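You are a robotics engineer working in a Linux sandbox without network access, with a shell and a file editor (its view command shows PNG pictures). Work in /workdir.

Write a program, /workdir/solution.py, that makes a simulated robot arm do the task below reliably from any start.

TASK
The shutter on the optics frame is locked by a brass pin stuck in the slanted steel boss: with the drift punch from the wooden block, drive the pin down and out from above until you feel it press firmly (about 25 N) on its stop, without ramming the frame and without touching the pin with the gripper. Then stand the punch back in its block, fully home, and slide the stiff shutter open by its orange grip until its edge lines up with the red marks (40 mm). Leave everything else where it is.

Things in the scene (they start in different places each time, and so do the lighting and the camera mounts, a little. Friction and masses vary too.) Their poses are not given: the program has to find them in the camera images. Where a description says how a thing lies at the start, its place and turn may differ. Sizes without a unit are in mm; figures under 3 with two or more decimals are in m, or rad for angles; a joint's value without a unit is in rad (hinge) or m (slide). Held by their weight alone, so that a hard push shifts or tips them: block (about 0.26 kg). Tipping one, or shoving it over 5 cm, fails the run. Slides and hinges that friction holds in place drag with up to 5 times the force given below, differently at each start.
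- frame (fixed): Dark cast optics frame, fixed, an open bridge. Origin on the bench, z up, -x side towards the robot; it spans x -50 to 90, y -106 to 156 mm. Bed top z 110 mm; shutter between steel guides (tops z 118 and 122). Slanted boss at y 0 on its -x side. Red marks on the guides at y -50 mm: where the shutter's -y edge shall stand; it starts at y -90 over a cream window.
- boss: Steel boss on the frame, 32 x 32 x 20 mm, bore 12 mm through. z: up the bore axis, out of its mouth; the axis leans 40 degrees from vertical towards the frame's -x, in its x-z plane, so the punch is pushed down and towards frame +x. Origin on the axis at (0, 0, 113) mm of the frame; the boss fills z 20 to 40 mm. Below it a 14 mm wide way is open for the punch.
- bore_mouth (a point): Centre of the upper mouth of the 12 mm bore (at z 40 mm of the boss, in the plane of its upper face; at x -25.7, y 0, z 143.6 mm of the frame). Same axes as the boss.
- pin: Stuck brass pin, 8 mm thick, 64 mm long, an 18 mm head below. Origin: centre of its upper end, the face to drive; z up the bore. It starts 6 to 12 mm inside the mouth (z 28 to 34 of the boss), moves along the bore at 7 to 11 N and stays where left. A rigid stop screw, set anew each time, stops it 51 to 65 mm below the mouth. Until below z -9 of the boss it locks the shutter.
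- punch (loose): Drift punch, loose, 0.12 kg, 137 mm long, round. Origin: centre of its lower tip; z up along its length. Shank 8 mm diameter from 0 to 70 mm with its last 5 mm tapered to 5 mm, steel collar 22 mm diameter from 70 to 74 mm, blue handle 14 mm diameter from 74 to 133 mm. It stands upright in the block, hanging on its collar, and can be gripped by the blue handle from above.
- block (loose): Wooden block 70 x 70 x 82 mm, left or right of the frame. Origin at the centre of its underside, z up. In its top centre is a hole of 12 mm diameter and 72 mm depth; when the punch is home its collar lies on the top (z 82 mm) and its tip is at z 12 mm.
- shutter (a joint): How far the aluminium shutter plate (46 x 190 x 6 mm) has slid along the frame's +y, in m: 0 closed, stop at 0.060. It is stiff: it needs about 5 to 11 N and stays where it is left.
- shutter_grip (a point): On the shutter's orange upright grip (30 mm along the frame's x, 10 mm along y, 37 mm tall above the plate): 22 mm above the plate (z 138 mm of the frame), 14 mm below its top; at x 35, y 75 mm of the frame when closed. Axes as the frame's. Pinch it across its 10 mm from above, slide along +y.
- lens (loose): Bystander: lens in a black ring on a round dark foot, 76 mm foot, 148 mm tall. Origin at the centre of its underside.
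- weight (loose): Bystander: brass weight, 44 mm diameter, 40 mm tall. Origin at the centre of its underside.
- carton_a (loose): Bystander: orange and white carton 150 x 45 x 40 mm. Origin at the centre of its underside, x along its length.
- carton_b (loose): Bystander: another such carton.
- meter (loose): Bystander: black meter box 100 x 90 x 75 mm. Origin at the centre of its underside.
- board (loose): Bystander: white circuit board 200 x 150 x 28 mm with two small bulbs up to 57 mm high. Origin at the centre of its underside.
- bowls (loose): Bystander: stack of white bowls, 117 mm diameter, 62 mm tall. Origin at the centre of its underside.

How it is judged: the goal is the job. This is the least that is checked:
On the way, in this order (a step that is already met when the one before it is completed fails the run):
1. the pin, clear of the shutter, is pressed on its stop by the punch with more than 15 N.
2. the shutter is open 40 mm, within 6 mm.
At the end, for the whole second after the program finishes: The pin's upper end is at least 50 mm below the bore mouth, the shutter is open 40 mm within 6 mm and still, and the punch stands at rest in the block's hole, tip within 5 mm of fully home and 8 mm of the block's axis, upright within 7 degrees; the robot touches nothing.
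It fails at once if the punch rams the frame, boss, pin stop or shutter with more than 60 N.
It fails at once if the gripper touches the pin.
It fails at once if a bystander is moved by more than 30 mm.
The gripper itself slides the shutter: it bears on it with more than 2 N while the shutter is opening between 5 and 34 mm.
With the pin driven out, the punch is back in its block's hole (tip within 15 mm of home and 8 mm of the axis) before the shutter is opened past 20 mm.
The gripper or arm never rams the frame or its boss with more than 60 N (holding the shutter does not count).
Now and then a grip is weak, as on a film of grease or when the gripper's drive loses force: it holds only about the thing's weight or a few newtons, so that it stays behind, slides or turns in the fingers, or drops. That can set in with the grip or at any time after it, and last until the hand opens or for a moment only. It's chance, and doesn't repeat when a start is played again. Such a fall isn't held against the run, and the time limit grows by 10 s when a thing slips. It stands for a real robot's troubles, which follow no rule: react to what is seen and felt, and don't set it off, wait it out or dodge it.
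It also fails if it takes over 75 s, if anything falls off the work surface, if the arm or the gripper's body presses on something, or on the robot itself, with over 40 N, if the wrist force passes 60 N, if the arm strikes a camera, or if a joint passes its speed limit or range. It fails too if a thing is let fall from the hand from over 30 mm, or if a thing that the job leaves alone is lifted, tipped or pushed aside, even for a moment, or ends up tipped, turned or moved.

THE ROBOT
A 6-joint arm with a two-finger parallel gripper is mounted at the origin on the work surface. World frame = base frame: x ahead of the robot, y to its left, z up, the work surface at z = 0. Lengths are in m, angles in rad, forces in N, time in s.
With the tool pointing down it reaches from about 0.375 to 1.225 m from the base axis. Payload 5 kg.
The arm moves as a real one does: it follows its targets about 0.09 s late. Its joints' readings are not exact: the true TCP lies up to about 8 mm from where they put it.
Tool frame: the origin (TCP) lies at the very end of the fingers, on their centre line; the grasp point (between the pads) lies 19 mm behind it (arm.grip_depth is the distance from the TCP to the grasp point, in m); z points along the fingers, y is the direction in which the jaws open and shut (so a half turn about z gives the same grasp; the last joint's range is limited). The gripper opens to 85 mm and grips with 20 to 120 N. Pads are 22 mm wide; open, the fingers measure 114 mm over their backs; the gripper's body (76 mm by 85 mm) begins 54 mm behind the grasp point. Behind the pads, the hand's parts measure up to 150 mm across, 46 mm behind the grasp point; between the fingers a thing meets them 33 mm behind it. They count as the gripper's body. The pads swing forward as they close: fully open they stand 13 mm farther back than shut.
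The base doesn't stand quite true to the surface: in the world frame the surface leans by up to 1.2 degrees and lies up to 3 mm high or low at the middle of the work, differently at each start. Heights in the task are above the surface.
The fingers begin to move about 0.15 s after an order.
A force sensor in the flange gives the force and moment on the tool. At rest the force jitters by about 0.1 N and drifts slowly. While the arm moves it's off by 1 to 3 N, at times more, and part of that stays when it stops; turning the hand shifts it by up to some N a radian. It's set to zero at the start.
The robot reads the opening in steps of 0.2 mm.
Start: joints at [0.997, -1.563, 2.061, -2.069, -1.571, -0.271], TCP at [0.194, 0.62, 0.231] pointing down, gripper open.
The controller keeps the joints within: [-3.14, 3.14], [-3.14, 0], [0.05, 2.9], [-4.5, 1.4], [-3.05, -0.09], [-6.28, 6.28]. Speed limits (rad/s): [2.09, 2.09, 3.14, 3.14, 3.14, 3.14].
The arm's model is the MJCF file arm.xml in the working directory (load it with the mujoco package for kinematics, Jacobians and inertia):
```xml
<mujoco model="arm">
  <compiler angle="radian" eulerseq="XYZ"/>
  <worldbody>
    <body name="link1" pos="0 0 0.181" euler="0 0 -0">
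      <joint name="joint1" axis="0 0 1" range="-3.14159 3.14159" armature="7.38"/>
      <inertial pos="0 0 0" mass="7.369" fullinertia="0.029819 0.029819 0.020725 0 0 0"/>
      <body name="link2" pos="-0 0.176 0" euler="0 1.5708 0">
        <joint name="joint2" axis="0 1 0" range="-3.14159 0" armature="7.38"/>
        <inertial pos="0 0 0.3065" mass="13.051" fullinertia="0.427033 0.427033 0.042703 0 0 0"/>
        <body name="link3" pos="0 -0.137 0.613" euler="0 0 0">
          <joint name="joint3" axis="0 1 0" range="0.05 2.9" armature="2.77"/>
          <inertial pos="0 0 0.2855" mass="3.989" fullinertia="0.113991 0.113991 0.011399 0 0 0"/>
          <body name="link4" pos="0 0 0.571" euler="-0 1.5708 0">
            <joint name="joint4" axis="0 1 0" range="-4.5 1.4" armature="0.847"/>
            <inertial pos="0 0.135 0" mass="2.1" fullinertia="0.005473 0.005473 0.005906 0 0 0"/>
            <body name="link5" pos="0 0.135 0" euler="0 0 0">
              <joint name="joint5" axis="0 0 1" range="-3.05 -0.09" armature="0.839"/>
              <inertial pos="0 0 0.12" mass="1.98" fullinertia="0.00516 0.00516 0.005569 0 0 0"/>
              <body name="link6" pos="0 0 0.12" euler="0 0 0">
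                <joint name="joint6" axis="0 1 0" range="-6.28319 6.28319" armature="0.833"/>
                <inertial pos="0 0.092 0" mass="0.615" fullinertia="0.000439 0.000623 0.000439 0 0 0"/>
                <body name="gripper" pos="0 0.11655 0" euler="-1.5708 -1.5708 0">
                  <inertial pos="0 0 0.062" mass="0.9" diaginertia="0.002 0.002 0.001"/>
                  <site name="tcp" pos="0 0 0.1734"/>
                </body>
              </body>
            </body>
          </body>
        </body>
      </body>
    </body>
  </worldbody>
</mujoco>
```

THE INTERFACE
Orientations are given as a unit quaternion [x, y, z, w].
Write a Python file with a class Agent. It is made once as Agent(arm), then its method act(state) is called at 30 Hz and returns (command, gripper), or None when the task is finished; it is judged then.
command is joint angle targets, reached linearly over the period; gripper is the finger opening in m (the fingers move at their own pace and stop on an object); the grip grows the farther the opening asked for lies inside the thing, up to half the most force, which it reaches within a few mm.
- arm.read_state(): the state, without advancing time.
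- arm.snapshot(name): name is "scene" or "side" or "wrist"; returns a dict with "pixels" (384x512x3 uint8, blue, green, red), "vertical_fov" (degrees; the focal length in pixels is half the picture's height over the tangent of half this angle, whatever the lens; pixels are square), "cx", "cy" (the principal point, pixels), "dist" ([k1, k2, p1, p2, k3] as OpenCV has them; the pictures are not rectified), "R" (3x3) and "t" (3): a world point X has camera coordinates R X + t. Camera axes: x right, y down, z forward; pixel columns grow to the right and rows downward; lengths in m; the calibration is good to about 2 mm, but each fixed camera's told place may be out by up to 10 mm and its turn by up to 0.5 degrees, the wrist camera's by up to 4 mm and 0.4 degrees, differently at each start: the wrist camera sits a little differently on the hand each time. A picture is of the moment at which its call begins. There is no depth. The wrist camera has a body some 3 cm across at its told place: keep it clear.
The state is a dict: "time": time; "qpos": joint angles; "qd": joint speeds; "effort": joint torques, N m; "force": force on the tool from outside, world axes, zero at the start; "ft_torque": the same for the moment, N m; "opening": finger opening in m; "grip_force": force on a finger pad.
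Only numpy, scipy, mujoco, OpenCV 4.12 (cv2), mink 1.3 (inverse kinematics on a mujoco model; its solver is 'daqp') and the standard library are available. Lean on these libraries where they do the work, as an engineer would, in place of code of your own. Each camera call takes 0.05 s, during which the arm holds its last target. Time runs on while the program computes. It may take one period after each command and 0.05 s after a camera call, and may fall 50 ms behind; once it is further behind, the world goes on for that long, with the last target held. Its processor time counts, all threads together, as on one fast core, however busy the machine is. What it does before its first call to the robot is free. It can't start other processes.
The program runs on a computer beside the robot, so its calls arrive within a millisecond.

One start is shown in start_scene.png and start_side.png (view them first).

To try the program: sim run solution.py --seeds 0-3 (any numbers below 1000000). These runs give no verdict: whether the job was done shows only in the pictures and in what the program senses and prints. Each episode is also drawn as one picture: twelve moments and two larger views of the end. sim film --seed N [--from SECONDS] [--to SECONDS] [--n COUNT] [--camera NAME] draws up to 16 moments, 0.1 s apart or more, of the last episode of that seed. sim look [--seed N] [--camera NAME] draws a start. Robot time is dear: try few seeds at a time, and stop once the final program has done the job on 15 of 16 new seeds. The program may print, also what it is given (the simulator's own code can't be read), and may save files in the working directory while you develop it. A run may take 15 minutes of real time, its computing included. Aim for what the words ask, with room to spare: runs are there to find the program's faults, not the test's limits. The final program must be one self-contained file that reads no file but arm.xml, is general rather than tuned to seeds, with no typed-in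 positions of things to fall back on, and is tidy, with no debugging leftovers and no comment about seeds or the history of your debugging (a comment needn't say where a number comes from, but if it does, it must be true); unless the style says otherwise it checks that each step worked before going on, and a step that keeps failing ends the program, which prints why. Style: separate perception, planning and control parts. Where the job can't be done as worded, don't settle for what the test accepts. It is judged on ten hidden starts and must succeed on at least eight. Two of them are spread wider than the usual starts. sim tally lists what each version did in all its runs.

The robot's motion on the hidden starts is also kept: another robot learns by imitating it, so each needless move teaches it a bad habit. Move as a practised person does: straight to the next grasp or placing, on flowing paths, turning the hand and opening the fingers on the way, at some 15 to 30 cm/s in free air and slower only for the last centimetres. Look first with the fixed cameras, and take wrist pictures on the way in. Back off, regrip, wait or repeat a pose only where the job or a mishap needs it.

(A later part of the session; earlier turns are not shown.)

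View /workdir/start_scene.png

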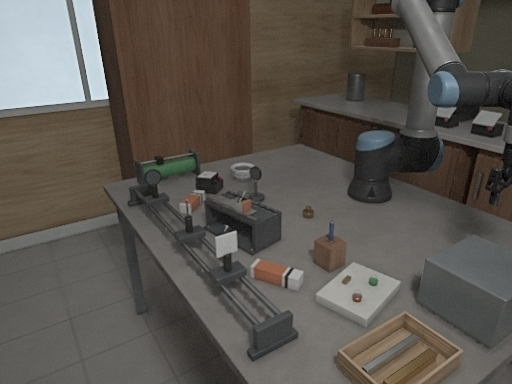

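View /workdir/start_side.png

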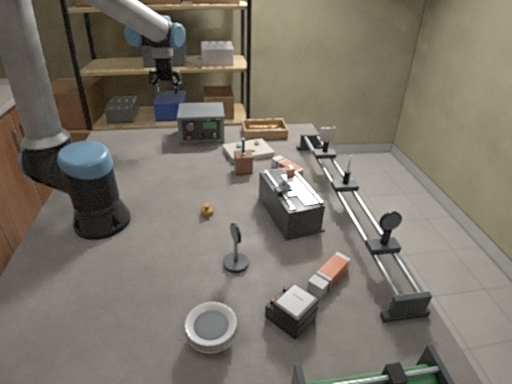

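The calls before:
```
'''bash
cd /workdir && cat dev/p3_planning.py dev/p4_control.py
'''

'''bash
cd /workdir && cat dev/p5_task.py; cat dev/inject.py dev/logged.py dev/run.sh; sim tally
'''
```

```text
# ======================================================================================
# Planning
# ======================================================================================

CRUISE = 0.28           # m/s in free air
CREEP = 0.04            # m/s for the last stretch
FEEL = 0.015            # m/s where a contact may come
ACCELERATION = 0.6
TURN_LENGTH = 0.2       # a turn of one radian takes as long as this much travel
BASE_CLEARANCE = 0.45   # paths bend to keep about this far from the base axis
HIGH_WRIST_RADIUS = 0.27    # the wrist keeps this far from the base axis where it can ...
LOW_WRIST_RADIUS = 0.345    # ... and this far when it is down beside the shoulder
TRAVEL_HEIGHT = 0.22    # above everything that stands between the block and the frame
LYING_OPENING = 0.032
HAND_ON_PUNCH = pose_from_axes(91 * MM * Z, -Z, Y)      # the palm just clears the punch's head
HAND_ON_SHUTTER = pose_from_axes(SHUTTER_GRIP - 13 * MM * Z, -Z, X)     # the fingertips clear the guides


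class Move:
    """A smooth, timed path of a point fixed in the hand; its goal can be corrected on the way.

    The path is a B-spline that starts and ends on the first and last pose and is drawn
    towards those between. `held` is the moving point's pose in tool axes.
    """

    def __init__(self, poses, held=np.eye(4), creep=0.018, end_speed=0.0):
        self.start, self.goal, self.to_tool = poses[0], poses[-1], inv(held)
        degree = min(3, len(poses) - 1)
        knots = np.r_[[0] * degree, np.linspace(0, 1, len(poses) - degree + 1), [1] * degree]
        curve = BSpline(knots, self._controls(poses), degree)(np.linspace(0, 1, 300))
        steps = np.diff(curve, axis=0) * np.repeat([1, TURN_LENGTH], 3)
        lengths = np.maximum(norm(steps, axis=1), 1e-9)
        travelled = np.r_[0, np.cumsum(lengths)]
        times = np.r_[0, np.cumsum(lengths / self._speeds(steps, lengths, creep, end_speed))]
        self._times, progress = self._smoothed(times, travelled, end_speed)
        self._samples = np.column_stack([np.interp(progress, travelled, column) for column in curve.T])
        self._left = travelled[-1] - progress
        self.length = travelled[-1]
        self.clock = 0.0
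        self._corrections = []

    @staticmethod
    def _controls(poses):
        """Positions and turns from the start, each turn taken the same way round as the one before."""
        turns = [np.zeros(3)]
        for at in poses[1:]:
            turn = turn_between(poses[0], at)
            turns.append(min(turn, turn - 2 * np.pi * unit(turn), key=lambda way: norm(way - turns[-1])))
        return np.hstack([[at[:3, 3] for at in poses], turns])

    @staticmethod
    def _speeds(steps, lengths, creep, end_speed):
        done = np.cumsum(lengths) - lengths / 2
        left = lengths.sum() - done
        bend = np.r_[0, norm(np.diff(unit(steps), axis=0), axis=1)] / lengths
        squares = np.minimum(CRUISE ** 2, 1.5 * ACCELERATION / np.maximum(bend, 1e-6))
        squares[left < creep] = CREEP ** 2
        squares = np.minimum.reduce([squares, 2 * ACCELERATION * done, end_speed ** 2 + 2 * ACCELERATION * left])
        return np.sqrt((squares + 2 * ACCELERATION * np.abs(done[:, None] - done)).min(axis=1))

    @staticmethod
    def _smoothed(times, travelled, end_speed, lead=0.1, tick=0.01):
        clock = np.arange(-lead, times[-1] + lead + tick, tick)
        progress = np.interp(clock, times, travelled) + end_speed * np.maximum(clock - times[-1], 0)
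        progress = gaussian_filter1d(progress, lead / tick / 2, mode="nearest", truncate=2)
        count = min(np.searchsorted(progress, travelled[-1] - 1e-6) + 1, len(clock))
        return clock[:count] + lead, progress[:count]

    @property
    def finished(self):
        return self.clock >= self._times[-1]

    @property
    def remaining(self):
        """Length of path still to go."""
        return np.interp(self.clock, self._times, self._left)

    def correct(self, goal):
        """Blend the rest of the path over to a better-known goal."""
        shift, turn = goal[:3, 3] - self.goal[:3, 3], turn_between(self.goal, goal)
        duration = np.clip(0.6 * (self._times[-1] - self.clock), PERIOD, 0.7)
        self._corrections.append((self.clock, duration, shift, turn))
        self.goal = goal

    def tool_pose(self):
        sample = np.array([np.interp(self.clock, self._times, column) for column in self._samples.T])
        at = moved(self.start, sample[:3] - self.start[:3, 3], sample[3:])
        for since, duration, shift, turn in self._corrections:
            share = np.clip((self.clock - since) / duration, 0, 1)
            share = share * share * (3 - 2 * share)
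            at = moved(at, share * shift, share * turn)
        return at @ self.to_tool


def backed_off(tool, distance):
    return tool @ pose(-distance * Z)


def spun(at, x_hint):
    """A pose spun about its z axis until its x axis lies nearest to the hint."""
    return pose_from_axes(at[:3, 3], at[:3, 2], x_hint)


def depth_in(hole, punch):
    """How deep the punch's tip is in a hole (negative above it); None if it is off the hole's axis."""
    tip = apply(inv(hole), punch[:3, 3])
    aligned = norm(tip[:2]) < 10 * MM and hole[:3, 2] @ punch[:3, 2] > np.cos(20 * DEG)
    return -tip[2] if aligned else None


def slant(held):
    """The angle between the held punch and the fingers."""
    return np.arccos(np.clip(-held[2, 2], -1, 1))


def wrist_radius(tool):
    return norm(backed_off(tool, 0.29)[:2, 3])


def unfolded(at, held=np.eye(4)):
    """A pose on the way, with the hand stood more upright if its wrist would come near the base."""
    tool = at @ inv(held)
    while wrist_radius(tool) < HIGH_WRIST_RADIUS and tool[2, 2] > -np.cos(3 * DEG):
        at = moved(at, 0, DEG * unit(np.cross(tool[:3, 2], -Z)))
        tool = at @ inv(held)
    return at


def crossing(start, end, height):
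    """The pose between two others that draws a path up to a height and round the robot's base."""
    middle = moved(start, (end - start)[:3, 3] / 2, turn_between(start, end) / 2)
    wanted = min(BASE_CLEARANCE, norm(start[:2, 3]), norm(end[:2, 3]))
    outwards = unit(middle[:3, 3] * (1, 1, 0)) * 2 * max(wanted - norm(middle[:2, 3]), 0)
    return moved(middle, outwards + max(height - middle[2, 3], 0) * Z)


def plan_reach(tool, grasp, leaving):
    """The empty hand's way to a grasp: out along the fingers if `leaving` a thing, over, and in."""
    offset = apply(inv(grasp), tool[:3, 3])
    if norm(offset[:2]) < 0.02 and -0.12 < offset[2] < 0.02 and norm(turn_between(tool, grasp)) < 25 * DEG:
        return Move([tool, backed_off(grasp, max(-offset[2], 0) * 0.7), grasp])
    out = [tool, backed_off(tool, 0.06), unfolded(backed_off(tool, 0.12))] if leaving else [tool]
    into = [unfolded(backed_off(grasp, 0.14)), backed_off(grasp, 0.06), grasp]
    return Move([*out, crossing(out[-1], into[0], TRAVEL_HEIGHT), *into])


def plan_way_out(punch, goal, socket, bore):
    """The straight stretch that frees the punch from where it is, on its way to the hole `goal`."""
    for hole, beyond in ((socket, 0.08), (bore, 0.07)):
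        depth = depth_in(hole, punch)
        if depth is not None and depth > -0.03:
            return hole[:3, 2] * (depth + beyond) if norm((hole - goal)[:3, 3]) > 0.05 else np.zeros(3)
    lying = punch[2, 2] < 0.5
    return Z * max(TRAVEL_HEIGHT - punch[2, 3], 0.1) if lying else np.zeros(3)


def plan_carry(punch, held, way_out, goal):
    """The held punch's way: straight along the vector `way_out`, over, and in along the goal's axis."""
    tip = apply(inv(goal), punch[:3, 3])
    if not way_out.any() and norm(tip) < 0.12 and tip[2] > -0.015:
        over = goal @ pose((max(tip[2], 0) * 0.5 + norm(tip[:2]) * 0.5 + 0.01) * Z)
        return Move([punch, over, over, goal], held, end_speed=FEEL)
    out = [moved(punch, share * way_out) for share in ((0, 0.3, 0.7, 1) if way_out.any() else (0,))]
    out[-1] = unfolded(out[-1], held) if way_out.any() else punch
    into = [unfolded(goal @ pose(0.075 * Z), held), goal @ pose(0.025 * Z), goal]
    return Move([*out, crossing(out[-1], into[0], TRAVEL_HEIGHT - 0.02), *into], held, end_speed=FEEL)


def plan_lookout(tool, place):
    """The empty hand's way up to where its camera looks straight down on a place."""
    reach = np.clip(norm(place[:2]), 0.42, 0.9)
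    over = pose_from_axes(np.r_[unit(place[:2]) * reach, 0.28], -Z, tool[:3, 0])
    return Move([tool, at_height(tool, max(tool[2, 3], 0.28)), over], creep=0)


def clearance(points, obstacles):
    return min(part.distances(apply(inv(at), points)).min()
               for shape, at in obstacles for part in shape.parts if isinstance(part, Box))


def hand_fits(tool, obstacles, margin=0.0):
    """Whether the hand can come in low to a pose, clear of the obstacles and of the robot's shoulder."""
    parts = hand_shape(LYING_OPENING).parts + CAMERA_AND_WRIST
    points = np.vstack([part.edges[:, :3] for part in parts])
    least_radius = LOW_WRIST_RADIUS + margin - (0.035 if tool[2, 2] < -np.cos(10 * DEG) else 0)
    return all(wrist_radius(backed_off(tool, back)) > least_radius - 0.4 * back
               and clearance(apply(backed_off(tool, back), points), obstacles) > margin
               for back in (0, 0.05, 0.12))


def level_jaws(punch):
    """A lying punch's pose, spun so that its x axis, along which the jaws close, is level."""
    return spun(punch, np.cross(Z, punch[:3, 2]))


def lying_grasp(punch, obstacles, slants=(45, 60, 90, 105, 120), margin=0.0):
    """The hand's pose on a lying punch, in the punch's axes, or None if there is no room.

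    Gripped at a slant, with the pads' lower corners, the punch can be stood upright afterwards.
    Gripped square or from the tip's side, it can only be laid down in a better way.
    """
    for angle, place in itertools.product(slants, (110, 120, 100)):
        corner = pose(np.array([0, -7, place]) * MM, -angle * DEG * X) @ pose_from_axes((0, 0, 0), -Z, Y)
        hand = corner @ pose((11 if angle <= 90 else -11) * MM * X)
        if hand_fits(level_jaws(punch) @ hand, obstacles, margin):
            return hand
    return None


def better_lie(punch, held, obstacles):
    """The least turn and shift of a lying punch after which it can be gripped at a slant, or None."""
    pivot = apply(punch, HANDLE_MIDDLE * Z)
    outwards = unit(pivot * (1, 1, 0))
    options = itertools.product(np.arange(-150, 181, 30) * DEG, (0, 0.04, 0.08, -0.04), (0, 0.06, -0.06, 0.12, -0.12))
    for turn, out, aside in sorted(options, key=lambda option: norm(np.multiply(option, (0.1, 1, 1)))):
        lie = pose(pivot + out * outwards + aside * np.cross(Z, outwards), turn * Z) @ pose(-pivot) @ punch
        if (clearance(apply(lie, np.outer(np.linspace(0, 0.09, 10), Z)), obstacles) > 0.015
                and hand_fits(lie @ inv(held), obstacles, 0.005)
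                and lying_grasp(lie, obstacles, (45,), 0.012) is not None):
            return lie
    return None


def jaws_at_socket(socket, tool, held, frame):
    """The jaw axis with which to stand the punch: the frame's x, or for a slanted hand one that leaves room."""
    if slant(held) < 20 * DEG:
        return frame[:3, 0]
    for turn in sorted(range(-180, 180, 20), key=abs):
        jaws = apply(pose(turn=turn * DEG * Z), tool[:3, 1])
        if hand_fits(spun(socket, jaws) @ pose(-SHANK_LENGTH * Z) @ inv(held), [(FRAME, frame)], 0.03):
            return jaws
    raise Failure("there is no room to stand the punch in its block")


# ======================================================================================
# Control
# ======================================================================================

JOINT_SPEEDS = np.array([2.09, 2.09, 3.14, 3.14, 3.14, 3.14])
SHOT_TIME = 0.05
BLUR_LAG = 0.008        # s by which motion blur makes a picture trail its moment
TOUCH = 5.0             # N, clearly above the sensor's error in motion
BUMP = 15.0             # N, too much for a move in free air
WEAK_GRIP = 35.0        # N on a pad; a sound grip gives about 60
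MOST_FORCE = 52.0       # N, against friction
FIRM_PRESS = 25.0       # N, the least with which the punch presses the pin home
STOP_LOAD = 18.0        # N, the least that is left for the stop after the pin's own drag


class Robot:
    """Turns tool poses into joint commands. Methods that move are generators of commands."""

    def __init__(self, arm):
        self.arm = arm
        model = mujoco.MjModel.from_xml_path("arm.xml")
        self._commanded, self._measured = mink.Configuration(model), mink.Configuration(model)
        self._task = mink.FrameTask("tcp", "site", position_cost=1.0, orientation_cost=0.3)
        self._limits = [mink.ConfigurationLimit(model)]
        self._forces = deque(maxlen=6)
        self._force_zero = np.zeros(3)
        self._joint_load = 0.0      # fastest joint's share of its speed limit
        self._pace = 1.0            # share of a move's planned speed
        self._drag_pace = 0.0
        self._grip_width = None     # opening at which the fingers closed on something
        self.sense(arm.read_state())
        self._commanded.update(self.state["qpos"])
        self.target = self.tool
        self.opening = 0.085

    def sense(self, state):
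        self.state = state
        self.tool = self._tool_at(state["qpos"])
        self._forces.append(state["force"])

    def _tool_at(self, joints):
        self._measured.update(joints)
        return self._measured.get_transform_frame_to_world("tcp", "site").as_matrix()

    @property
    def force(self):
        return self.state["force"] - self._force_zero

    def zero_force(self):
        self._force_zero = np.mean(self._forces, axis=0)

    @property
    def lost_grip(self):
        return self._grip_width is not None and self.state["opening"] < self._grip_width - 2 * MM

    @property
    def weak_grip(self):
        return self._grip_width is not None and self.state["grip_force"] < WEAK_GRIP

    def command(self, target):
        """The command that takes the tool to a pose within this period, joint speeds permitting."""
        before = self._commanded.q
        self._task.set_target(mink.SE3.from_matrix(target))
        for _ in range(2):
            velocity = mink.solve_ik(self._commanded, [self._task], 1.0, "daqp", 1e-8, limits=self._limits)
            self._commanded.integrate_inplace(velocity, 1.0)
        step = self._commanded.q - before
        self._joint_load = np.max(np.abs(step) / JOINT_SPEEDS / PERIOD)
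        self._commanded.update(before + step / max(1.0, self._joint_load / 0.8))
        self.target = target
        return self._commanded.q, self.opening

    def wait(self, seconds):
        for _ in range(round(seconds / PERIOD)):
            yield self.command(self.target)

    # ---- free motion

    def _advance(self, move, seconds):
        move.clock += seconds * self._pace
        return self.command(move.tool_pose())

    def follow(self, move, until=0.0, unless=lambda: False):
        """Follow a move until only the given length of it is left, slowing if a joint runs fast."""
        allowed = np.inf
        while not move.finished and (until == 0 or move.remaining > until) and not unless():
            load = norm(self.force)
            if load > allowed:
                yield from self._back_away(move)
                raise Mishap("the hand bumped into something")
            if self.lost_grip:
                yield from self.brake(move)
                raise Mishap("the fingers closed on nothing")
            allowed = max(BUMP, min(allowed, load + TOUCH))
            if load < 1.5 * TOUCH:
                self._force_zero = self._force_zero + 0.1 * self.force
            self._pace = np.clip(self._pace * np.sqrt(0.55 / max(self._joint_load, 1e-6)),
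                                 0.1, min(1.0, self._pace + 0.05))
            yield self._advance(move, PERIOD)

    def brake(self, move):
        for share in (0.8, 0.6, 0.4, 0.2, 0, 0):
            yield self._advance(move, share * PERIOD)

    def _back_away(self, move):
        for seconds in (-6 * PERIOD, -PERIOD, -PERIOD / 2):
            yield self._advance(move, seconds)
        yield from self.wait(0.2)

    def wrist_shot(self, move=None):
        """A picture with the tool's pose and opening. A move runs ahead first, to make up for the hold."""
        if move is not None and not move.finished:
            yield self._advance(move, PERIOD + SHOT_TIME / 2)
            move.clock += SHOT_TIME / 2 * self._pace
            self._joint_load /= 1.75
        state = self.arm.read_state()
        return self.arm.snapshot("wrist"), self._tool_at(state["qpos"] - BLUR_LAG * state["qd"]), state["opening"]

    # ---- fingers

    def close_on(self, width):
        """Close the fingers on a thing of known width; returns whether it is between them."""
        self.opening = self._drag_pace = 0.0
        for _ in range(30):
            before = self.state["opening"]
            yield from self.wait(PERIOD)
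            if self.state["opening"] < width + 4 * MM and before - self.state["opening"] < 0.3 * MM:
                break
        caught = abs(self.state["opening"] - width) < 4 * MM
        self._grip_width = min(self.state["opening"], width - MM) if caught else None
        return caught

    def open_to(self, opening):
        """Let go, and wait until the fingers are well on their way."""
        self.opening, self._grip_width = opening, None
        for _ in range(30):
            if self.state["opening"] > min(opening - 2 * MM, 0.022):
                return
            yield from self.wait(PERIOD)

    # ---- motion in contact

    def slide(self, axis, speed):
        """One period's advance along an axis, giving way to sideways forces."""
        if self.lost_grip:
            raise Mishap("the fingers closed on nothing")
        sideways = self.force - axis * (self.force @ axis)
        give = limited(0.002 * (sideways - limited(sideways, 2.0)), 0.012)
        return self.command(moved(self.target, (axis * speed + give) * PERIOD))

    def ease_off(self, axis, distance):
        """Take the target back to a distance behind where the tool is."""
        ahead = (self.target - self.tool)[:3, 3] @ axis
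        yield self.command(moved(self.target, -axis * (ahead + distance)))

    def feel_along(self, axis, distance, speed=lambda left: FEEL):
        """Advance until something is touched; returns how much of the distance is left then, or 0."""
        end = self.tool[:3, 3] @ axis + distance
        pace = FEEL
        while (left := end - self.tool[:3, 3] @ axis) > 0:
            if -self.force @ axis > TOUCH:
                yield from self.ease_off(axis, 0.2 * MM)
                return left
            pace = min(speed(left), pace + 0.3 * PERIOD)
            yield self.slide(axis, pace)
        return 0.0

    def drive(self, axis, free_run, longest):
        """Push against friction, briskly over `free_run`, then on to a stop with a firm force.

        Ends when nothing moves any more; returns the force then and the drag just before.
        """
        start = self.tool[:3, 3] @ axis
        track = []
        pace = FEEL
        while True:
            run, load = self.tool[:3, 3] @ axis - start, -self.force @ axis
            track.append((run, load))
            runs, loads = np.array(track).T
            behind = loads[(runs < run - 1.5 * MM) & (runs > run - 6 * MM)]
            drag = np.median(behind) if len(behind) else 0.0
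            if run > longest or (len(runs) > 12 and run - runs[-12] < 0.2 * MM):
                return loads[-4:].mean(), drag
            if run < free_run:
                pace = min(0.03, pace + 0.1 * PERIOD, 0.007 + 2.5 * (free_run - run), 0.0007 * (MOST_FORCE - load))
            else:
                pace = min(0.008, 0.0004 * (np.clip(drag + STOP_LOAD, FIRM_PRESS, MOST_FORCE) - load))
            yield self.slide(axis, pace)

    def drag_to(self, axis, end, until=0.3 * MM):
        """Pull a stiff slide until the tool is near a point; False if it sticks or forces the fingers apart."""
        stuck = 0
        while abs(left := (end - self.tool[:3, 3]) @ axis) > until:
            if stuck > 20 or self.state["opening"] > self._grip_width + 6 * MM:
                return False
            self._drag_pace = min(0.05, self._drag_pace + 0.12 * PERIOD, 0.001 + 5 * abs(left),
                                  0.0015 * (MOST_FORCE + 3 - norm(self.force)))
            stuck = stuck + 1 if self._drag_pace < 0.001 else 0
            yield self.slide(axis * np.sign(left), self._drag_pace)
        return True
```

```text
# ======================================================================================
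# Task
# ======================================================================================

OPENINGS = {"block": 0.04, "bore": 0.05, "bench": LYING_OPENING, "shutter": 0.04}
MOST_MISHAPS = 8
# Where to aim, in mm across the hole, each time the punch has landed beside it.
AIM_OFFSETS = [(0, 0), (0, 0), (0, 3), (0, -3), (3, 0), (-3, 0)]


class Agent:
    """Chooses the next step from what has been achieved, and checks each step before going on."""

    def __init__(self, arm):
        self.robot = Robot(arm)
        self.world = None
        self.pin_driven = False
        self.shutter_open = False
        self.punch_place = "block"      # or "bore", "bench", "hand", "unknown"
        self.grip_suspect = False       # the punch has slipped since the fingers closed
        self.leaving = False            # the open fingers are still round something
        self.mishaps = 0
        self._script = self._job()

    def act(self, state):
        self.robot.sense(state)
        return next(self._script, None)

    def _say(self, text):
        print(f"{self.robot.state['time']:5.1f} s  {text}")

    def _job(self):
        try:
            self.world = World(self.robot.tool, self._still_shots("wrist", "scene", "side"))
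            while not self.shutter_open:
                try:
                    yield from self._next_step()
                except Mishap as mishap:
                    self.mishaps += 1
                    if self.mishaps > MOST_MISHAPS:
                        raise Failure(f"too many mishaps, the last: {mishap}") from mishap
                    self._say(f"Mishap: {mishap}.")
                    if self.punch_place == "hand" and self.robot.lost_grip:
                        self._let_go("unknown")
            self._say("Done.")
        except Failure as failure:
            self._say(f"Giving up: {failure}.")

    def _next_step(self):
        if self.punch_place == "unknown":
            return self._find_punch()
        if self.punch_place == "block" and self.pin_driven:
            return self._open_shutter()
        if self.punch_place != "hand":
            return self._pick_punch()
        if slant(self.world.held) > 75 * DEG:
            return self._turn_punch()
        return self._drive_pin() if self._bore_is_next() else self._stand_punch()

    def _bore_is_next(self):
        """A punch held badly goes to a hole to be gripped anew: the nearer one if it only slipped."""
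        world = self.world
        if slant(world.held) > 20 * DEG:
            return False
        if self.grip_suspect:
            tip = (self.robot.tool @ world.held)[:3, 3]
            return norm(tip - world.bore[:3, 3]) < norm(tip - world.socket[:3, 3])
        return not self.pin_driven

    # ---- looking

    def _still_shots(self, *cameras):
        return {camera: self.robot.arm.snapshot(camera) for camera in cameras}

    def _look(self, move=None, left=0.0):
        """A wrist view, taken when the given length of a move is left."""
        if move is not None:
            yield from self.robot.follow(move, left)
        return self.world.wrist_view(*(yield from self.robot.wrist_shot(move)))

    def _check_hold(self, view, move):
        if self.world.see_slip(view):
            self.grip_suspect = True
            yield from self.robot.brake(move)
            raise Mishap("the punch slipped in the fingers")

    # ---- the punch

    def _let_go(self, place):
        self.world.punch, self.world.held = self.robot.tool @ self.world.held, None
        self.punch_place, self.grip_suspect, self.leaving = place, False, True

    def _see_loose_punch(self, view):
        world = self.world
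        if self.punch_place == "block":
            seen = world.see_block(view)
            world.punch = world.block @ PUNCH_HOME
            return seen
        return world.see_punch_in_bore(view) if self.punch_place == "bore" else world.see_punch_lying(view)

    def _punch_grasp(self, hand):
        world = self.world
        if self.punch_place == "bench":
            world.punch = level_jaws(world.punch)
            return moved(world.punch @ hand, 5 * MM * Z)
        world.punch = spun(world.punch, world.frame[:3, 0])
        return world.punch @ hand

    def _touch_bench(self):
        self.robot.zero_force()
        if (yield from self.robot.feel_along(-Z, 9 * MM, lambda left: FEEL / 2)):
            yield from self.robot.ease_off(-Z, 1.5 * MM)

    def _pick_punch(self):
        robot, world = self.robot, self.world
        hand = lying_grasp(world.punch, world.obstacles) if self.punch_place == "bench" else HAND_ON_PUNCH
        if hand is None:
            raise Failure("the fallen punch lies where the hand cannot get at it")
        robot.opening = OPENINGS[self.punch_place]
        move = plan_reach(robot.target, self._punch_grasp(hand), self.leaving)
        self.leaving = False
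        looks = [left for left in (0.10, 0.012) if move.length > left + 0.02]
        seen = not looks
        for left in looks:
            seen |= self._see_loose_punch((yield from self._look(move, left)))
            move.correct(self._punch_grasp(hand))
        if not seen:
            yield from robot.brake(move)
            self.punch_place, self.leaving = "unknown", True
            raise Mishap("the punch is not seen where it was expected")
        yield from robot.follow(move)
        if self.punch_place == "bench":
            yield from self._touch_bench()
        self.leaving = True
        if not (yield from robot.close_on(HANDLE_WIDTH)):
            self.punch_place = "unknown"
            raise Mishap("the fingers missed the punch")
        world.see_grasp((yield from self._look()), exact=self.mishaps == 0)
        self.punch_place = "hand"
        self._say("Punch gripped.")

    def _turn_punch(self):
        """Lay the punch down turned, so that there is room to grip it at a slant."""
        robot, world = self.robot, self.world
        lie = better_lie(world.punch, world.held, world.obstacles)
        if lie is None:
            raise Failure("there is no room to turn the fallen punch")
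        start, end = robot.target, moved(lie @ inv(world.held), 5 * MM * Z)
        yield from robot.follow(Move([start, moved(start, 0.07 * Z), moved(end, 0.07 * Z), end]))
        yield from self._touch_bench()
        self._let_go("bench")
        yield from robot.open_to(OPENINGS["bench"])

    def _leave_hole(self, move, way_out):
        """Draw the punch out, making sure that it is well held before it leaves the hole's guidance."""
        robot = self.robot
        yield from robot.follow(move, move.length - norm(way_out) + 0.075, unless=lambda: robot.weak_grip)
        if robot.weak_grip and not self.grip_suspect:
            yield from robot.brake(move)
            if not robot.lost_grip:
                self.grip_suspect = True
                self.world.see_slip((yield from self._look()))
            raise Mishap("the grip went weak")
        yield from self._check_hold((yield from self._look(move, np.inf)), move)

    def _put_tip_in(self, hole, see_hole):
        """Carry the punch to a hole (a function giving its latest pose) and get the tip inside."""
        robot, world = self.robot, self.world
        if (depth_in(hole(), robot.tool @ world.held) or 0) > 4 * MM:
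            return
        for offset in AIM_OFFSETS:
            aim = pose(np.r_[offset, 0] * MM)
            held = world.held
            punch = robot.target @ held
            way_out = plan_way_out(punch, hole(), world.socket, world.bore)
            standoff = pose((5 if world.held_exact else 9) * MM * Z)
            move = plan_carry(punch, held, way_out, hole() @ aim @ standoff)
            if way_out.any():
                yield from self._leave_hole(move, way_out)
            seen = False
            for left in (0.10, 0.012) if move.length > 0.12 else (0.012,):
                view = yield from self._look(move, left)
                yield from self._check_hold(view, move)
                seen |= see_hole(view)
                move.correct(hole() @ aim @ standoff @ inv(world.held) @ held)
            if not seen:
                yield from robot.brake(move)
                raise Mishap("the hole is not seen where it was expected")
            yield from robot.follow(move)
            robot.zero_force()
            if not (yield from robot.feel_along(-hole()[:3, 2], 3.5 * MM - self._depth(hole()))):
                return
            self._say("The tip landed beside the hole.")
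            world.held_exact = False
        raise Failure("the punch does not find its way into the hole")

    def _depth(self, hole):
        return -apply(inv(hole), (self.robot.tool @ self.world.held)[:3, 3])[2]

    def _withdraw(self, hole):
        start = self.robot.target
        yield from self.robot.follow(Move([start, moved(start, hole[:3, 2] * (self._depth(hole) + 0.015))], creep=0))

    def _drive_pin(self):
        robot, world = self.robot, self.world
        yield from self._put_tip_in(lambda: world.bore, world.see_frame)
        axis = -world.bore[:3, 2]
        free_run = STOP_DEPTHS[0] - (4 if world.held_exact else 10) * MM - self._depth(world.bore)
        headroom = apply(inv(world.bore), robot.tool[:3, 3])[2] - 5 * MM
        load, drag = yield from robot.drive(axis, free_run, headroom)
        self.grip_suspect |= world.see_slip((yield from self._look())) or robot.weak_grip
        depth = self._depth(world.bore)
        self._say(f"Pin {depth / MM:.1f} mm deep, pressed with {load:.1f} N after a drag of {drag:.1f} N.")
        if depth < STOP_DEPTHS[0] - 6 * MM or load < min(drag + STOP_LOAD, MOST_FORCE) - 4:
            yield from self._withdraw(world.bore)
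            raise Mishap("the pin is not on its stop")
        self.pin_driven = True
        if self.grip_suspect:
            yield from robot.ease_off(axis, 1.2 * MM)
            self._let_go("bore")
            yield from robot.open_to(OPENINGS["bore"])
            raise Mishap("the grip is not to be trusted for the way back")

    def _stand_punch(self):
        robot, world = self.robot, self.world
        jaws = jaws_at_socket(world.socket, robot.target, world.held, world.frame)
        yield from self._put_tip_in(lambda: spun(world.socket, jaws), world.see_block)
        overrun, fastest = 12 * MM, 0.07 if world.held_exact and not self.grip_suspect else 0.025
        yield from robot.feel_along(-world.socket[:3, 2], SHANK_LENGTH + overrun - self._depth(world.socket),
                                    lambda left: np.clip(2.5 * (left - overrun - MM), 0.01, fastest))
        if self._depth(world.socket) < SHANK_LENGTH - 5 * MM:
            self.grip_suspect |= world.see_slip((yield from self._look()))
        depth = self._depth(world.socket)
        if depth < SHANK_LENGTH - 8 * MM:
            yield from self._withdraw(world.socket)
            raise Mishap("the punch jams in the block")
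        self._say(f"Punch {depth / MM:.1f} mm deep in its block.")
        self._let_go("block")
        world.punch = world.block @ PUNCH_HOME
        yield from robot.open_to(OPENINGS["block"])

    def _find_punch(self):
        """Look for a lost punch: in the two holes first, then on the bench."""
        robot, world = self.robot, self.world
        yield from robot.open_to(OPENINGS["block"])
        lost_at = world.punch[:3, 3]
        for attempt in range(4):
            view = yield from self._look()
            world.see_block(view)
            if world.see_punch_in_block(view):
                self.punch_place = "block"
            elif world.see_punch_in_bore(view):
                self.punch_place = "bore"
            elif attempt > 0 and (yield from self._see_punch_at_rest(view)):
                self.punch_place = "bench"
            else:
                place = world.guess_fallen_punch(self._still_shots("scene", "side"), lost_at) if attempt else lost_at
                yield from robot.follow(plan_lookout(robot.target, place))
                yield from robot.wait(0.15)
                self.leaving = False
                continue
            self._say(f"Punch found: {self.punch_place}.")
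            return
        raise Failure("the punch is nowhere to be seen")

    def _see_punch_at_rest(self, view):
        """Whether the punch is seen lying, watching it for as long as it rolls."""
        before = None
        for _ in range(15):
            if not self.world.find_fallen_punch(view):
                return False
            handle = view.project(apply(self.world.punch, HANDLE_MIDDLE * Z))
            if before is not None and norm(handle - before) < 1.5:
                break
            before = handle
            yield from self.robot.wait(0.2)
            view = yield from self._look()
        return True

    # ---- the shutter

    def _open_shutter(self):
        robot, world = self.robot, self.world
        robot.opening = OPENINGS["shutter"]
        move = plan_reach(robot.target, world.shutter @ HAND_ON_SHUTTER, self.leaving)
        if move.length > 0.2:
            if self.leaving and not world.see_punch_in_block((yield from self._look(move, move.length - 0.05))):
                yield from robot.brake(move)
                self.punch_place = "unknown"
                raise Mishap("the punch is not seen in its block")
            self.leaving = False
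            seen = False
            for left in (0.12, 0.04):
                view = yield from self._look(move, left)
                seen |= world.see_frame(view) if abs(world.travel) < 2 * MM else world.see_shutter(view)
                move.correct(world.shutter @ HAND_ON_SHUTTER)
            if not seen:
                yield from robot.brake(move)
                raise Mishap("the shutter is not seen where it was expected")
        yield from robot.follow(move)
        robot.zero_force()
        if (yield from robot.close_on(SHUTTER_GRIP_WIDTH)):
            axis = world.frame[:3, 1]
            end = robot.target[:3, 3] + axis * (SHUTTER_TRAVEL - world.travel)
            if (yield from robot.drag_to(axis, end, until=0.014)):
                view = yield from self._look()
                if world.see_shutter(view):
                    end = view.tool[:3, 3] + axis * (SHUTTER_TRAVEL - world.travel)
                yield from robot.drag_to(axis, end)
        world.travel = apply(inv(world.frame), robot.tool[:3, 3])[1] - SHUTTER_GRIP[1]
        yield from robot.open_to(max(OPENINGS["shutter"], robot.state["opening"] + 0.01))
        yield from robot.follow(Move([robot.target, backed_off(robot.target, 0.06)], creep=0))
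        if not world.see_shutter((yield from self._look())):
            raise Mishap("the shutter is not seen after sliding it")
        self._say(f"Shutter open {world.travel / MM:.1f} mm.")
        if abs(world.travel - SHUTTER_TRAVEL) > 3 * MM:
            raise Mishap("the shutter's edge is not at the marks")
        self.shutter_open = True
# development only: emulate a weak grip by opening the fingers for a moment
import sys,json;sys.path.insert(0,'/workdir/dev')
import logged
class Agent(logged.Agent):
    cfg=json.load(open('/workdir/dev/inject.json'));t0=None;calls=0
    def _say(s,t):
        super()._say(t)
        if s.t0 is None and t.startswith(s.cfg['after']):s.t0=s.robot.state['time']+s.cfg['delay']
    def act(s,st):
        o=super().act(st)
        if o is not None and s.t0 is not None and s.t0<=st['time']<s.t0+s.cfg['dur']:o=(o[0],s.cfg['open'])
        return o
import sys,pickle,time,os
sys.path.insert(0,'/workdir')
import numpy as np, solution
np.set_printoptions(suppress=True,linewidth=200)
class Arm:
    def __init__(s,arm):s.a=arm;s.shots=[];s.grip_depth=arm.grip_depth
    def read_state(s):return s.a.read_state()
    def snapshot(s,n):
        st=s.a.read_state();c=s.a.snapshot(n);s.shots.append(dict(c,name=n,state=st));return c
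class Agent(solution.Agent):
    def __init__(s,arm):
        s._a=Arm(arm);ARM.append(s._a);wrap_all();s._l=[];super().__init__(s._a);s._f='/workdir/dev/data/run_%d.pkl'%time.time_ns();s._h=open(s._f,'wb');s._n=(0,0)
    def act(s,st):
        t=time.process_time()
        try:o=super().act(st)
        except Exception:
            import traceback;traceback.print_exc(file=sys.stdout);o=None
        s._l.append(dict(st,cmd=o,cpu=time.process_time()-t,tool=s.robot.tool,target=s.robot.target))
        pickle.dump((s._a.shots[s._n[0]:],s._l[-1:],CALLS[s._n[1]:]),s._h);s._h.flush();s._n=(len(s._a.shots),len(CALLS))
        return o
_fit=solution.fit_pose
VERB=os.path.exists('/workdir/dev/verbose')
names={id(v):k for k,v in vars(solution).items() if isinstance(v,solution.Shape)}
def fit(view,shape,guess,*a,**k):
    r=_fit(view,shape,guess,*a,**k)
    if VERB:print('      fit',names[id(shape)],(np.linalg.inv(guess)@r[0])[:3,3].round(4)*1000,'q %.2f'%r[1])
    return r
solution.fit_pose=fit
import copy
CALLS=[]
def _wrap(n):
    f=getattr(solution.World,n)
    def g(s,view,*a,**k):
        pre=copy.deepcopy(s.__dict__);r=f(s,view,*a,**k)
        CALLS.append(dict(name=n,shot=ARM[0].shots.__len__()-1,pre=pre,post=copy.deepcopy(s.__dict__),args=a,result=r));return r
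    setattr(solution.World,n,g)
def wrap_all():
    for n in dir(solution.World):
        if n.startswith(('see_','find_')):_wrap(n)
ARM=[]
# usage: run.sh program tag seeds...
cd /workdir; p=$1; tag=$2; shift; shift
for s in "$@"; do rm -f dev/data/run_*.pkl; sim run $p --seeds $s | tee dev/data/$tag$s.txt; mv dev/data/run_*.pkl dev/data/$tag$s.pkl 2>/dev/null; done
version 1, dev/probe0.py: 1 runs, on seeds 0; peak wrist force 0 N, highest fall 0 mm, largest shift of a thing to be left alone 0 mm
version 2, dev/probe0.py: 64 runs, on seeds 0-63; peak wrist force 0 N, highest fall 0 mm, largest shift of a thing to be left alone 0 mm
version 3, dev/probe1.py: 2 runs, on seeds 0,2; peak wrist force 2 N, highest fall 0 mm, largest shift of a thing to be left alone 0 mm
version 4, dev/logged.py: 1 runs, on seeds 0; peak wrist force 38 N, highest fall 0 mm, largest shift of a thing to be left alone 0 mm
version 5, dev/logged.py: 2 runs, on seeds 1-2; peak wrist force 32 N, highest fall 0 mm, largest shift of a thing to be left alone 0 mm
version 6, dev/collect.py: 8 runs, on seeds 1,4,6,9-10,12,14-15; peak wrist force 59 N, highest fall 0 mm, largest shift of a thing to be left alone 0 mm
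version 7, dev/probe2.py: 1 runs, on seeds 10; peak wrist force 1 N, highest fall 0 mm, largest shift of a thing to be left alone 0 mm
version 8, dev/logged.py: 6 runs, on seeds 1-3,5,7-8; peak wrist force 33 N, highest fall 0 mm, largest shift of a thing to be left alone 0 mm
version 9, dev/inject.py: 4 runs, on seeds 3; peak wrist force 71 N, highest fall 138 mm, largest shift of a thing to be left alone 1 mm
The program as it stands hasn't run.
```

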